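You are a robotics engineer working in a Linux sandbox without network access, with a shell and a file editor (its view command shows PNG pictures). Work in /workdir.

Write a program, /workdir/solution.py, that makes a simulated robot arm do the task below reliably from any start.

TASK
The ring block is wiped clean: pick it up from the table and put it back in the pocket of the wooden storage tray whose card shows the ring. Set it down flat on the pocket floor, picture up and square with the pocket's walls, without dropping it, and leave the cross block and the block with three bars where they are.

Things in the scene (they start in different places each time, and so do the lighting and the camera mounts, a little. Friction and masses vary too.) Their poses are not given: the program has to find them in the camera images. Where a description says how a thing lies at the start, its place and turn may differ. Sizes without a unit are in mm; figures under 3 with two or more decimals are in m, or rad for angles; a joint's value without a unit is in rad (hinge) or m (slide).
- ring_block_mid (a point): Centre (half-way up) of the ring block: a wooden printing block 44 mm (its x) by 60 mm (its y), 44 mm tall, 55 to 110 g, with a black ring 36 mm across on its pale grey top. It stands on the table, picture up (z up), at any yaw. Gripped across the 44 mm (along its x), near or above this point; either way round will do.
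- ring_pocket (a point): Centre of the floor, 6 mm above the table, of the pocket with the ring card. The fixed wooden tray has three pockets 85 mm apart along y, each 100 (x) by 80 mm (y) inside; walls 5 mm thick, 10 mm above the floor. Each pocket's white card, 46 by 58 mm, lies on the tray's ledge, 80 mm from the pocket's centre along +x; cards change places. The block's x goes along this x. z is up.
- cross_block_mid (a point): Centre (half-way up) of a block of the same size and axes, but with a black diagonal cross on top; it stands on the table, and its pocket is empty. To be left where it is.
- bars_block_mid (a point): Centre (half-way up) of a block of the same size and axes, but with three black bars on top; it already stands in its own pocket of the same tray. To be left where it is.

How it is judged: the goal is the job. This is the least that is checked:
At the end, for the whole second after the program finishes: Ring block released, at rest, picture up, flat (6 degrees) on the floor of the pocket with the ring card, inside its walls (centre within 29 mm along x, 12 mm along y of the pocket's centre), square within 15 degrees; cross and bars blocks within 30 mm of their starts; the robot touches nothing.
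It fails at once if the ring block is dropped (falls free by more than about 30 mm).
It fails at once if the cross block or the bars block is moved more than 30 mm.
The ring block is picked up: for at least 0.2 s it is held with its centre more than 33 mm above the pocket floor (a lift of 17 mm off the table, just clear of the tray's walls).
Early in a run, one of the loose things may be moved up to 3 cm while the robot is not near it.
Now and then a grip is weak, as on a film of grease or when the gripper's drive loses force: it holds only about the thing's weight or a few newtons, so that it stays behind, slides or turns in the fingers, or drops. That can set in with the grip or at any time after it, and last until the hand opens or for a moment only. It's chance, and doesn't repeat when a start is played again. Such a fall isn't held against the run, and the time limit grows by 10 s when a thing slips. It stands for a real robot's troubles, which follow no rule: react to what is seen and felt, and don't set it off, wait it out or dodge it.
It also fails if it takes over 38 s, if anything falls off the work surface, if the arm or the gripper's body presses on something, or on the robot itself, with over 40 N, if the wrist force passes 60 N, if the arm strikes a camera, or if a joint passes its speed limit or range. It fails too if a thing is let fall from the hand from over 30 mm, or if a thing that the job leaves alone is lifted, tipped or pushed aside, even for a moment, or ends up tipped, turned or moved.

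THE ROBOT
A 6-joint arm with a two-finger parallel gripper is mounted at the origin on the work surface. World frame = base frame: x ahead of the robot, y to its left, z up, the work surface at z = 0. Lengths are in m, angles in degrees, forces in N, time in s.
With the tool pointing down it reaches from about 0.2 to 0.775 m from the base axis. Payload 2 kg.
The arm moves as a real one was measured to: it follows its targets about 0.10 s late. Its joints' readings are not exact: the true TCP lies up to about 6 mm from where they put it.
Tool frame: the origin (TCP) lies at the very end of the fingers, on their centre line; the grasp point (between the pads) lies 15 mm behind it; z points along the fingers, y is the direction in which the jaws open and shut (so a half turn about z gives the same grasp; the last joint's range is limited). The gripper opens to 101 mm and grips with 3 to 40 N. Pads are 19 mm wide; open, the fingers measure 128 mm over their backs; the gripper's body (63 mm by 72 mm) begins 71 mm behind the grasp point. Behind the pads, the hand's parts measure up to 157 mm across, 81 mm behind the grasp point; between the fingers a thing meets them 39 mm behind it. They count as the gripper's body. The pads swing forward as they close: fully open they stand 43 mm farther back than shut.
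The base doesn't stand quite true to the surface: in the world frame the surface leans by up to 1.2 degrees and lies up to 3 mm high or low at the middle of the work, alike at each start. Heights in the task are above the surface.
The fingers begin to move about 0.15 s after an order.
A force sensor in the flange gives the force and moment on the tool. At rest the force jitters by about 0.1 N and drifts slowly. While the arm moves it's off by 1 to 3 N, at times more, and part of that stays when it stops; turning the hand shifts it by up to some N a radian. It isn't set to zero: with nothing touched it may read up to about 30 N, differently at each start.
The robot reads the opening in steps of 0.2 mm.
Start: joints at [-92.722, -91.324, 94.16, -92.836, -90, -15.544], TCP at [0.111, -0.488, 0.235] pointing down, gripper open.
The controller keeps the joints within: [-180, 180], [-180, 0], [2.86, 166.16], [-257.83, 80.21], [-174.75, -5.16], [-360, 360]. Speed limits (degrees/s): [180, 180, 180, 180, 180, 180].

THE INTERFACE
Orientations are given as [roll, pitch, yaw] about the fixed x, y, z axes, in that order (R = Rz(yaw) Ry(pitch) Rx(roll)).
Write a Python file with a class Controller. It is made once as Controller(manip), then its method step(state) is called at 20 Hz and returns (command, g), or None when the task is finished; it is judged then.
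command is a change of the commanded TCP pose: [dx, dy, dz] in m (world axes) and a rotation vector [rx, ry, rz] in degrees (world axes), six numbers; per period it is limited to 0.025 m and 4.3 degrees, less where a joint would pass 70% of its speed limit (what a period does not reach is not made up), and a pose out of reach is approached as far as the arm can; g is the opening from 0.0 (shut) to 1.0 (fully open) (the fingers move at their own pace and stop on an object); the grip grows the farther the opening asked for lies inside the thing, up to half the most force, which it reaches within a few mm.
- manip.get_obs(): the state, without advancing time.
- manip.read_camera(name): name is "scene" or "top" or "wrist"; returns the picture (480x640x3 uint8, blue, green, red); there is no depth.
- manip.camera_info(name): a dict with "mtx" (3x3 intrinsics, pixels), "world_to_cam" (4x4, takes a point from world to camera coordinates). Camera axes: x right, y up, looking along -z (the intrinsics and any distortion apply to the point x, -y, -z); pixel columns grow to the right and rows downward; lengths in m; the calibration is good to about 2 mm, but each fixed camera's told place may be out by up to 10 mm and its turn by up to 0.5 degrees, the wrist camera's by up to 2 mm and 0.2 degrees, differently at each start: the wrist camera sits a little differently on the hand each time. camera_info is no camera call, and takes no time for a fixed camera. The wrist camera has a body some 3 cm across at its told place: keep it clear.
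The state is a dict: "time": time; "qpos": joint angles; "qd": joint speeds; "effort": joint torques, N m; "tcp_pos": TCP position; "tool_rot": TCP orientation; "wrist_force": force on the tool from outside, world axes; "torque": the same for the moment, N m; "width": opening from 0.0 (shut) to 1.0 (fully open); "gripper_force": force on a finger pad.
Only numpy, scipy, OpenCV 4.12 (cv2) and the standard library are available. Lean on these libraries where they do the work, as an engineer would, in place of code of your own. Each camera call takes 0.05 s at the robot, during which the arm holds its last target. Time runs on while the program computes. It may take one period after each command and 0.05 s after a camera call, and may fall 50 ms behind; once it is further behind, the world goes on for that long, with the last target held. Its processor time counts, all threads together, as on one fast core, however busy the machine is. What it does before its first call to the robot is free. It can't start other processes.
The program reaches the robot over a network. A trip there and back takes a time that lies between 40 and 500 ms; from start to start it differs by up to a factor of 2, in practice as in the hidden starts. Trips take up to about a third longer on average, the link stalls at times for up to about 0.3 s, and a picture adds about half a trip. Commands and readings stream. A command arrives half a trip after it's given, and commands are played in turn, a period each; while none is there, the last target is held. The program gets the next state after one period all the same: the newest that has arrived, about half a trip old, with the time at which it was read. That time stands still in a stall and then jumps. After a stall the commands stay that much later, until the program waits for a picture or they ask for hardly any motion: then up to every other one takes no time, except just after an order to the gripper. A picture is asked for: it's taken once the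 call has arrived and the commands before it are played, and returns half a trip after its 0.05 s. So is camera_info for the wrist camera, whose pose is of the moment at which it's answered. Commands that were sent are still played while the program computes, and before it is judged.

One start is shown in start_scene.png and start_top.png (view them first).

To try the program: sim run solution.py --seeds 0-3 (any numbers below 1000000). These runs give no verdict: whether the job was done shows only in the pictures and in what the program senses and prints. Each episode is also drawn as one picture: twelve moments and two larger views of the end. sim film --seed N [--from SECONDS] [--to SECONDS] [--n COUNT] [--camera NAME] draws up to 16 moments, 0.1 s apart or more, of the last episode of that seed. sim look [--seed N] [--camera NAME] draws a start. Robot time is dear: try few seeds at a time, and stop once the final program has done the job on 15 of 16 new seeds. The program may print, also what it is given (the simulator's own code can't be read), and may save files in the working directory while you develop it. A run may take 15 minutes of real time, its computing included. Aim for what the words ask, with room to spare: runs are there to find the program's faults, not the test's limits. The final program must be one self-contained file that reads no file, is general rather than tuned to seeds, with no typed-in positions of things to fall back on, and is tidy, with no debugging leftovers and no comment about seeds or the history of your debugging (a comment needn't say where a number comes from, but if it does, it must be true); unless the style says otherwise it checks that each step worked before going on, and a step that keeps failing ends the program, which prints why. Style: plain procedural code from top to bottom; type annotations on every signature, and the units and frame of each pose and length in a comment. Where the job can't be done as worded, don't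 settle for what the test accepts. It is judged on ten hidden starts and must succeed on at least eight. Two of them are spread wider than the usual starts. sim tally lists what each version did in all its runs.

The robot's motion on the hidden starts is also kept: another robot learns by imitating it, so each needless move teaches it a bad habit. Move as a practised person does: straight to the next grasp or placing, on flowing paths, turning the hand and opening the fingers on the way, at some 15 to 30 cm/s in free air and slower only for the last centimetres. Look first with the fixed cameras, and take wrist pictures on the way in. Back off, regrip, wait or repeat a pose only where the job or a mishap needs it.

View /workdir/start_scene.png

View /workdir/start_top.png

```bash
cd /workdir; ls -la; sim --help; sim run --help; sim look --help; sim film --help; nproc; python3 -V
```

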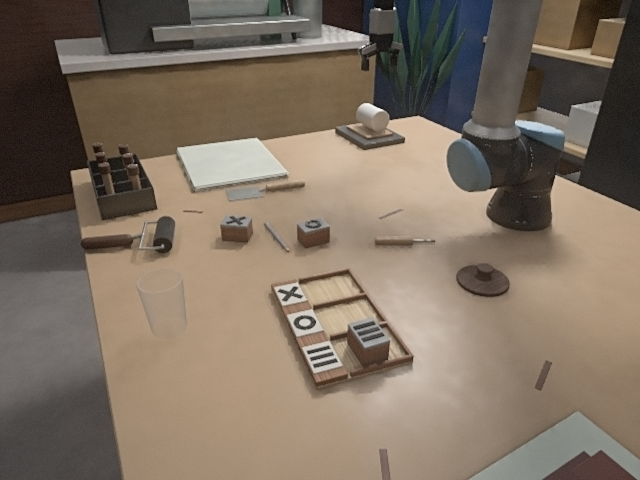

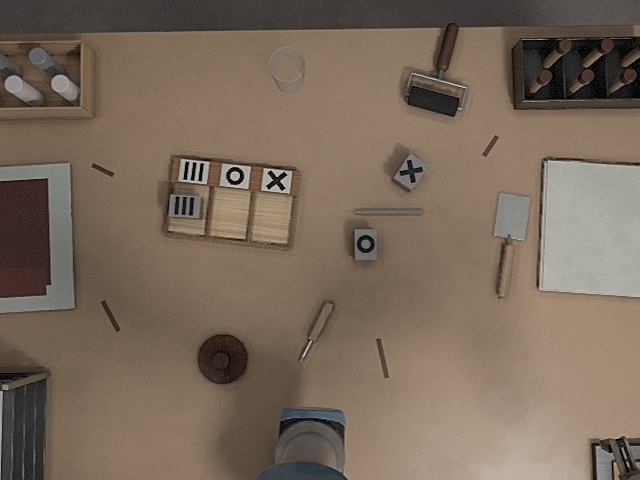

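```text
total 804
drwxr-xr-x  3 agent agent   4096 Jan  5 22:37 .
drwxr-xr-x 23 root  root    4096 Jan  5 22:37 ..
drwxr-xr-x  2 agent agent   4096 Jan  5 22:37 pics
-rw-r--r--  1 agent agent 393495 Jan  1  1970 start_scene.png
-rw-r--r--  1 agent agent 411324 Jan  1  1970 start_top.png
usage: sim [-h] {run,look,film,tally} ...

positional arguments:
  {run,look,film,tally}

options:
  -h, --help            show this help message and exit
usage: sim run [-h] [--seeds SEEDS] [--film] program

positional arguments:
  program

options:
  -h, --help     show this help message and exit
  --seeds SEEDS
  --film
usage: sim look [-h] [--seed SEED] [--camera CAMERA]

options:
  -h, --help       show this help message and exit
  --seed SEED
  --camera CAMERA
usage: sim film [-h] [--seed SEED] [--from START] [--to STOP] [--n N]
                [--camera CAMERA]

options:
  -h, --help       show this help message and exit
  --seed SEED
  --from START
  --to STOP
  --n N
  --camera CAMERA
4
Python 3.13.15
```

```bash
cd /workdir; for s in 1 2 3 4 5 6 7 8 9 10 11 12; do sim look --seed $s --camera top; done; sim look --seed 1 --camera wrist; ls -la . pics
```

```text
picture: /workdir/pics/look_1.png
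picture: /workdir/pics/look_2.png
picture: /workdir/pics/look_3.png
picture: /workdir/pics/look_4.png
picture: /workdir/pics/look_5.png
picture: /workdir/pics/look_6.png
picture: /workdir/pics/look_7.png
picture: /workdir/pics/look_8.png
picture: /workdir/pics/look_9.png
picture: /workdir/pics/look_10.png
picture: /workdir/pics/look_11.png
picture: /workdir/pics/look_12.png
picture: /workdir/pics/look_13.png
.:
total 804
drwxr-xr-x  3 agent agent   4096 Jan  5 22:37 .
drwxr-xr-x 23 root  root    4096 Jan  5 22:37 ..
drwxr-xr-x  2 agent agent   4096 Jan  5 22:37 pics
-rw-r--r--  1 agent agent 393495 Jan  1  1970 start_scene.png
-rw-r--r--  1 agent agent 411324 Jan  1  1970 start_top.png

pics:
total 5276
drwxr-xr-x 2 agent agent   4096 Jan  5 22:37 .
drwxr-xr-x 3 agent agent   4096 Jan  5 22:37 ..
-rw-r--r-- 1 agent agent 417525 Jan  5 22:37 look_1.png
-rw-r--r-- 1 agent agent 412866 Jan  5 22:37 look_10.png
-rw-r--r-- 1 agent agent 413816 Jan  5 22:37 look_11.png
-rw-r--r-- 1 agent agent 413872 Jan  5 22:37 look_12.png
-rw-r--r-- 1 agent agent 375482 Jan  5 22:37 look_13.png
-rw-r--r-- 1 agent agent 416370 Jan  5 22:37 look_2.png
-rw-r--r-- 1 agent agent 415961 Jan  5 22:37 look_3.png
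-rw-r--r-- 1 agent agent 415355 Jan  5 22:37 look_4.png
-rw-r--r-- 1 agent agent 417188 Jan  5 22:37 look_5.png
-rw-r--r-- 1 agent agent 415154 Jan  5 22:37 look_6.png
-rw-r--r-- 1 agent agent 419687 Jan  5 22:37 look_7.png
-rw-r--r-- 1 agent agent 419138 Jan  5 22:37 look_8.png
-rw-r--r-- 1 agent agent 416690 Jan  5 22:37 look_9.png
```

```bash
cd /workdir; python3 -c "
import cv2,numpy as np
I=[cv2.imread(f'pics/look_{i}.png') for i in range(1,13)]
print(I[0].shape)
cv2.imwrite('m.png',np.vstack([np.hstack(I[i:i+3]) for i in (0,3,6,9)]))"
```

View /workdir/m.png

View /workdir/pics/look_13.png

```text
(480, 640, 3)
```

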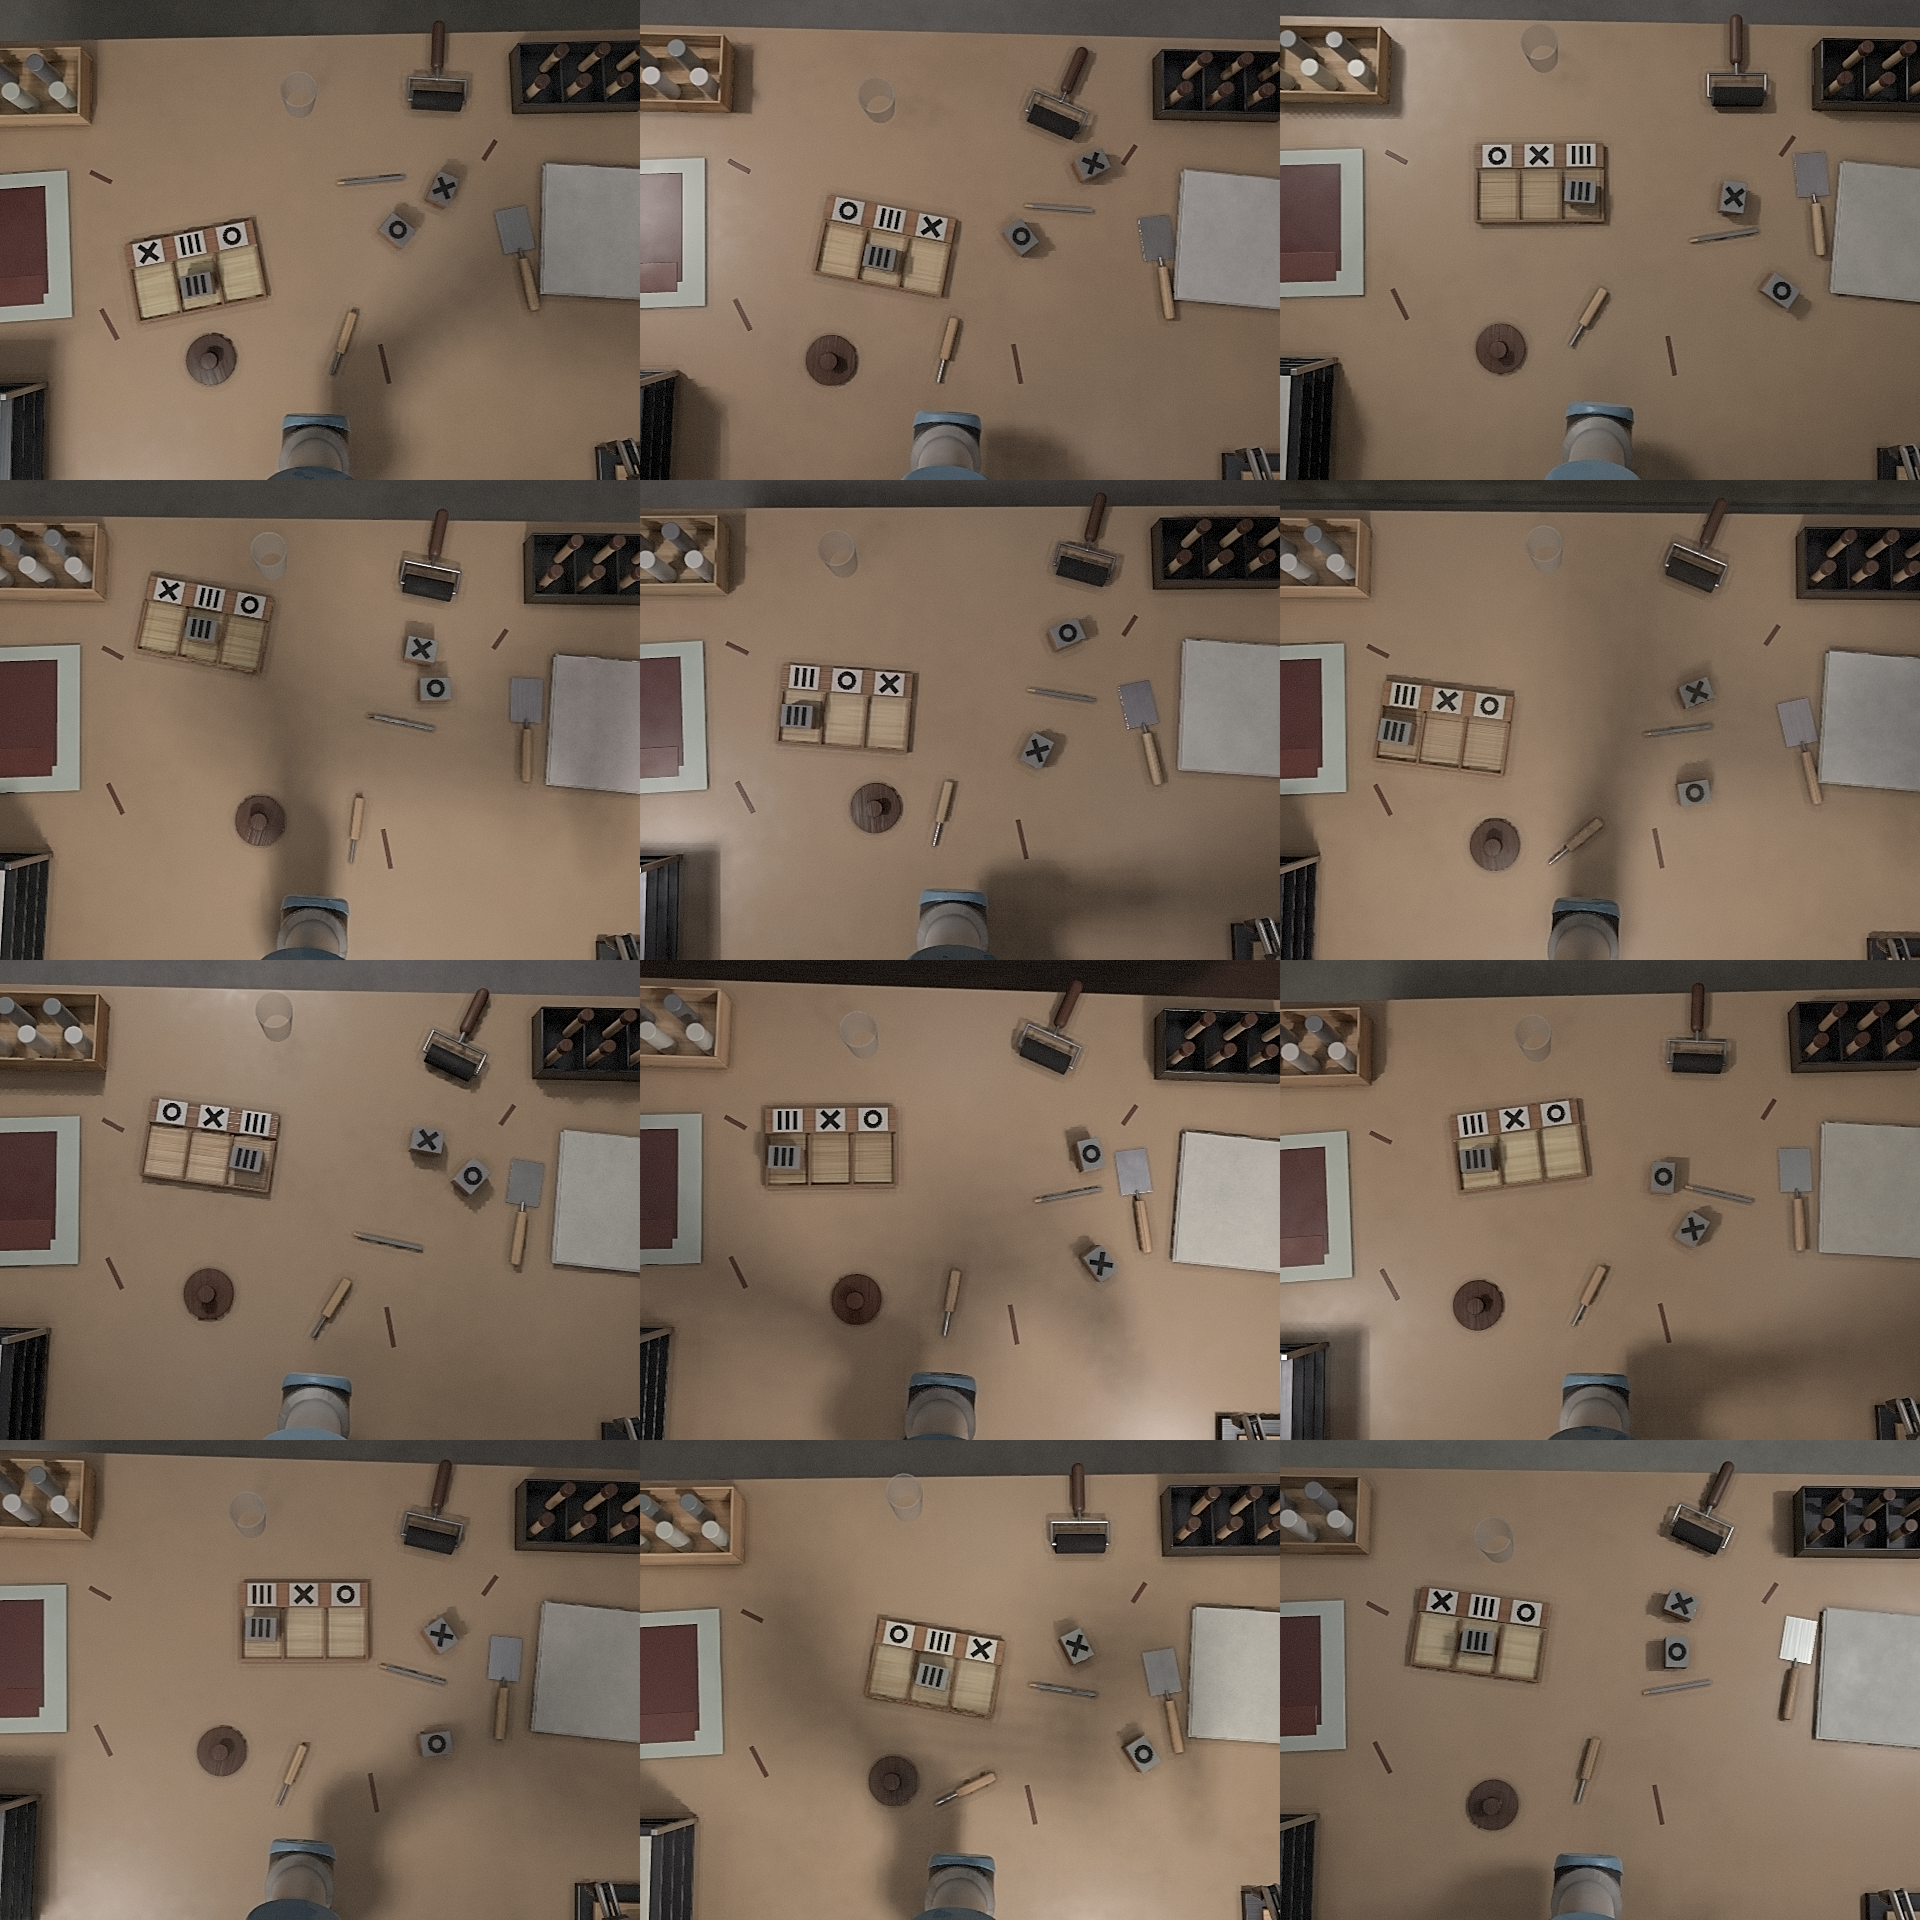

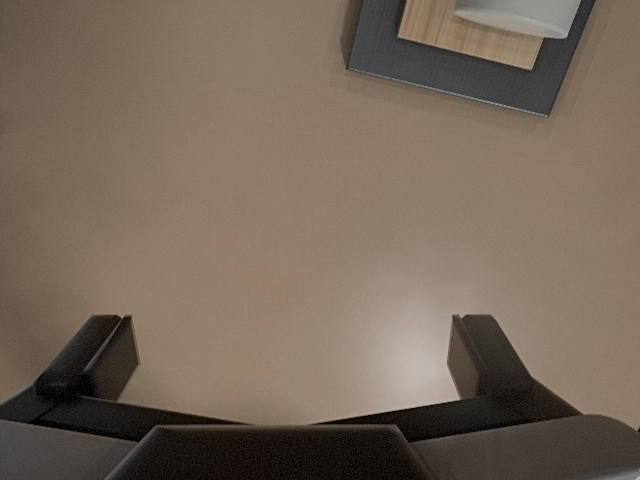

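```bash
cd /workdir; mkdir -p d; cat > probe.py <<'E'
import numpy as np, cv2, pickle
np.set_printoptions(precision=4,suppress=True,linewidth=200)
class Controller:
    def __init__(s,m):
        s.m=m; s.g=s.run(); next(s.g); s.D=[]
    def snap(s,n):
        t=s.m.get_obs()['time']
        im=s.m.read_camera(n); t1=s.m.get_obs()['time']; ci=s.m.camera_info(n); o=s.m.get_obs()
        print(n,t,t1,o['time'])
        s.D.append((n,im,ci,o)); return ci
    def run(s):
        st=yield
        print(st)
        for n in('top','scene','wrist'): print(s.snap(n))
        for i in range(36):
            st=yield ([0.008 if i<15 else 0,0.008 if i<15 else 0,0,0,0,0],0.7)
            print(i,st['time'],st['tcp_pos'],st['width'],st['wrist_force'],st['gripper_force'])
        s.snap('wrist');s.snap('scene')
        for g in (0.44,0.0):
            for i in range(22):
                st=yield ([0]*6,g)
                print(i,st['time'],st['tcp_pos'],st['width'],st['gripper_force'])
            s.snap('wrist');s.snap('scene')
        pickle.dump(s.D,open('d/probe.pk','wb'))
        yield None
    def step(s,st): return s.g.send(st)
E
sim run probe.py --seeds 1
```

```text
seed 1: ran (6.8 s)
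  peaks (forces smoothed over 0.04 s; joint_speed as a share of its limit): {'wrist_N': 1.98, 'joint_speed': 0.14}
  printed:
    {'time': 0.0, 'qpos': array([-92.7215, -91.3237,  94.1599, -92.8364, -90.0002, -15.5441]), 'qd': array([-0.0043,  0.013 , -0.0562,  0.0212,  0.0537,  0.0437]), 'effort': array([  0.3317, -21.8196, -22.4733,  -2.3787,   0.029 ,   0.0051]), 'tcp_pos': array([ 0.111 , -0.4875,  0.235 ]), 'tool_rot': array([179.9997,  -0.0001, -77.1774]), 'wrist_force': array([ 0.7136, -5.7375, -2.4486]), 'torque': array([ 0.0162, -0.0026,  0.0205]), 'gripper_force': 0.0, 'width': 1.0}
    top 0.0 0.1167 0.1167
    {'mtx': array([[650.3101,   0.    , 314.0882],
           [  0.    , 650.3101, 239.3762],
           [  0.    ,   0.    ,   1.    ]]), 'world_to_cam': array([[-0.0203, -0.9998, -0.    ,  0.0079],
           [ 0.9965, -0.0203,  0.0806, -0.5107],
           [-0.0806,  0.0016,  0.9967, -1.278 ],
           [ 0.    ,  0.    ,  0.    ,  1.    ]])}
    scene 0.1167 0.25 0.25
    {'mtx': array([[486.999 ,   0.    , 324.7269],
           [  0.    , 486.999 , 244.8954],
           [  0.    ,   0.    ,   1.    ]]), 'world_to_cam': array([[-0.8757,  0.4827,  0.0146,  0.4437],
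           [-0.2312, -0.4456,  0.8649,  0.0847],
           [ 0.4239,  0.754 ,  0.5018, -1.1708],
           [ 0.    ,  0.    ,  0.    ,  1.    ]])}
    wrist 0.25 0.3917 0.45
    {'mtx': array([[474.9733,   0.    , 324.3757],
           [  0.    , 474.9733, 242.998 ],
           [  0.    ,   0.    ,   1.    ]]), 'world_to_cam': array([[-0.975 , -0.222 , -0.0014, -0.0088],
           [ 0.2056, -0.9003, -0.3836, -0.385 ],
           [ 0.0839, -0.3743,  0.9235, -0.6018],
           [ 0.    ,  0.    ,  0.    ,  1.    ]])}
    0 0.5 [ 0.111  -0.4875  0.235 ] 1.0 [ 0.9186 -5.8225 -2.1377] 0.0
    1 0.55 [ 0.1112 -0.4873  0.235 ] 1.0 [-0.9211 -7.0731 -1.8248] 0.0
    2 0.6 [ 0.1141 -0.4844  0.2348] 1.0 [-0.5959 -7.0125 -2.7621] 0.0
    3 0.65 [ 0.1201 -0.4784  0.2348] 1.0 [ 0.2007 -5.7979 -3.216 ] 0.0
    4 0.7 [ 0.1275 -0.4711  0.2348] 0.979047619047619 [ 0.4373 -6.0568 -3.6653] 0.0
    5 0.75 [ 0.1353 -0.4634  0.2349] 0.9447619047619047 [ 0.7555 -4.9181 -4.2221] 0.0
    6 0.8 [ 0.1433 -0.4554  0.235 ] 0.9028571428571429 [ 0.375  -6.2611 -2.3973] 0.0
    7 0.85 [ 0.1513 -0.4474  0.235 ] 0.8514285714285714 [ 0.1077 -6.1894 -2.3916] 0.0
    8 0.9 [ 0.1593 -0.4395  0.235 ] 0.7904761904761904 [ 0.681  -5.2402 -2.2079] 0.0
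    9 0.95 [ 0.1673 -0.4315  0.235 ] 0.7238095238095238 [ 0.6832 -5.4211 -2.4757] 0.0
    10 1.0 [ 0.1753 -0.4235  0.235 ] 0.7009523809523809 [ 0.4529 -6.2073 -1.3053] 0.0
    11 1.05 [ 0.1833 -0.4155  0.235 ] 0.699047619047619 [ 0.0087 -6.1815 -1.8444] 0.0
    12 1.0917 [ 0.19   -0.4088  0.235 ] 0.699047619047619 [-0.1708 -5.267  -2.1581] 0.0
    13 1.15 [ 0.1993 -0.3995  0.235 ] 0.699047619047619 [-0.2387 -6.0215 -3.7905] 0.0
    14 1.2 [ 0.2073 -0.3915  0.235 ] 0.699047619047619 [ 0.4935 -5.5904 -2.6939] 0.0
    15 1.2417 [ 0.214  -0.3848  0.235 ] 0.699047619047619 [ 0.6927 -5.5802 -2.9843] 0.0
    16 1.2917 [ 0.2219 -0.3769  0.235 ] 0.699047619047619 [ 1.7323 -4.442  -1.2913] 0.0
    17 1.3417 [ 0.2275 -0.3712  0.2352] 0.699047619047619 [ 2.6719 -4.537  -1.7402] 0.0
    18 1.4 [ 0.2301 -0.3685  0.2352] 0.699047619047619 [ 1.431  -5.3192 -2.0663] 0.0
    19 1.45 [ 0.2307 -0.3678  0.2351] 0.699047619047619 [ 1.1168 -5.3283 -2.7169] 0.0
    20 1.5 [ 0.2309 -0.3676  0.2351] 0.699047619047619 [ 0.6524 -6.0911 -2.4718] 0.0
    21 1.55 [ 0.231  -0.3675  0.235 ] 0.699047619047619 [ 0.976  -5.8731 -2.1386] 0.0
    22 1.6 [ 0.231  -0.3675  0.235 ] 0.699047619047619 [ 0.5035 -5.8995 -2.4582] 0.0
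    23 1.65 [ 0.231  -0.3675  0.235 ] 0.699047619047619 [ 0.7245 -5.5849 -2.1402] 0.0
    24 1.7 [ 0.231  -0.3675  0.235 ] 0.699047619047619 [ 0.7194 -5.7076 -2.2497] 0.0
    25 1.75 [ 0.231  -0.3675  0.235 ] 0.699047619047619 [ 0.711  -5.7994 -2.1035] 0.0
    26 1.8 [ 0.231  -0.3675  0.235 ] 0.699047619047619 [ 0.7273 -5.9258 -1.9638] 0.0
    27 1.85 [ 0.231  -0.3675  0.235 ] 0.699047619047619 [ 0.7719 -5.6511 -2.0612] 0.0
    28 1.9 [ 0.231  -0.3675  0.235 ] 0.699047619047619 [ 1.084  -5.7895 -2.3385] 0.0
    29 1.9417 [ 0.231  -0.3675  0.235 ] 0.699047619047619 [ 0.9226 -5.8202 -2.227 ] 0.0
    30 1.9917 [ 0.231  -0.3675  0.235 ] 0.699047619047619 [ 0.685  -5.6091 -2.3848] 0.0
    31 2.05 [ 0.231  -0.3675  0.235 ] 0.699047619047619 [ 0.8216 -5.487  -2.0087] 0.0
    32 2.1 [ 0.231  -0.3675  0.235 ] 0.699047619047619 [ 0.818  -5.7236 -1.6295] 0.0
    33 2.15 [ 0.231  -0.3675  0.235 ] 0.699047619047619 [ 0.5911 -5.7725 -2.2461] 0.0
    34 2.1917 [ 0.231  -0.3675  0.235 ] 0.699047619047619 [ 0.5825 -5.7318 -1.9959] 0.0
    35 2.25 [ 0.231  -0.3675  0.235 ] 0.699047619047619 [ 0.6168 -5.8894 -2.2187] 0.0
    wrist 2.25 2.3917 2.45
    scene 2.45 2.5917 2.5917
    0 2.6417 [ 0.231  -0.3675  0.235 ] 0.699047619047619 0.0
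    1 2.6917 [ 0.231  -0.3675  0.235 ] 0.699047619047619 0.0
    2 2.7417 [ 0.231  -0.3675  0.235 ] 0.699047619047619 0.0
    3 2.7917 [ 0.231  -0.3675  0.235 ] 0.699047619047619 0.0
    4 2.8333 [ 0.231  -0.3675  0.235 ] 0.6704761904761906 0.0
    5 2.8917 [ 0.231  -0.3675  0.235 ] 0.5980952380952381 0.0
    6 2.9417 [ 0.231  -0.3675  0.235 ] 0.5352380952380952 0.0
    7 2.9917 [ 0.231  -0.3675  0.235 ] 0.47238095238095235 0.0
    8 3.0333 [ 0.231  -0.3675  0.235 ] 0.4419047619047619 0.0
    9 3.0833 [ 0.231  -0.3675  0.235 ] 0.44 0.0
    10 3.1417 [ 0.231  -0.3675  0.235 ] 0.44 0.0
    11 3.1917 [ 0.231  -0.3675  0.235 ] 0.44 0.0
    12 3.2333 [ 0.231  -0.3675  0.235 ] 0.44 0.0
    13 3.2917 [ 0.231  -0.3675  0.235 ] 0.44 0.0
    14 3.3417 [ 0.231  -0.3675  0.235 ] 0.44 0.0
    15 3.3917 [ 0.231  -0.3675  0.235 ] 0.44 0.0
    16 3.4333 [ 0.231  -0.3675  0.235 ] 0.44 0.0
    17 3.4917 [ 0.231  -0.3675  0.235 ] 0.44 0.0
    18 3.5417 [ 0.231  -0.3675  0.235 ] 0.44 0.0
    19 3.5917 [ 0.231  -0.3675  0.235 ] 0.44 0.0
    20 3.6417 [ 0.231  -0.3675  0.235 ] 0.44 0.0
    21 3.6917 [ 0.231  -0.3675  0.235 ] 0.44 0.0
    wrist 3.6917 3.8333 3.9
    scene 3.9 4.0333 4.0333
    0 4.0833 [ 0.231  -0.3675  0.235 ] 0.44 0.0
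    1 4.1333 [ 0.231  -0.3675  0.235 ] 0.44 0.0
    2 4.1833 [ 0.231  -0.3675  0.235 ] 0.44 0.0
    3 4.2333 [ 0.231  -0.3675  0.235 ] 0.44 0.0
    4 4.2833 [ 0.231  -0.3675  0.235 ] 0.4 0.0
    5 4.3333 [ 0.231  -0.3675  0.235 ] 0.33714285714285713 0.0
    6 4.3833 [ 0.231  -0.3675  0.235 ] 0.2742857142857143 0.0
    7 4.4333 [ 0.231  -0.3675  0.235 ] 0.21142857142857144 0.0
    8 4.475 [ 0.231  -0.3675  0.235 ] 0.16 0.0
    9 4.5333 [ 0.231  -0.3675  0.235 ] 0.08571428571428572 0.0
    10 4.5833 [ 0.231  -0.3675  0.235 ] 0.022857142857142857 0.0
    11 4.6333 [ 0.231  -0.3675  0.235 ] 0.0 0.0
    12 4.6833 [ 0.231  -0.3675  0.235 ] 0.0 0.0
    13 4.7333 [ 0.231  -0.3675  0.235 ] -0.0 0.0
    14 4.7833 [ 0.231  -0.3675  0.235 ] -0.0 0.0
    15 4.8333 [ 0.231  -0.3675  0.235 ] -0.0 0.0
    16 4.8833 [ 0.231  -0.3675  0.235 ] -0.0 0.0
    17 4.9333 [ 0.231  -0.3675  0.235 ] -0.0 0.0
    18 4.9833 [ 0.231  -0.3675  0.235 ] -0.0 0.0
    19 5.0333 [ 0.231  -0.3675  0.235 ] -0.0 0.0
    20 5.0833 [ 0.231  -0.3675  0.235 ] -0.0 0.0
    21 5.1333 [ 0.231  -0.3675  0.235 ] -0.0 0.0
    wrist 5.1333 5.275 5.3333
    scene 5.3333 5.475 5.475
seed 1 drawn, picture: /workdir/pics/film_1_1.png
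1 run
```

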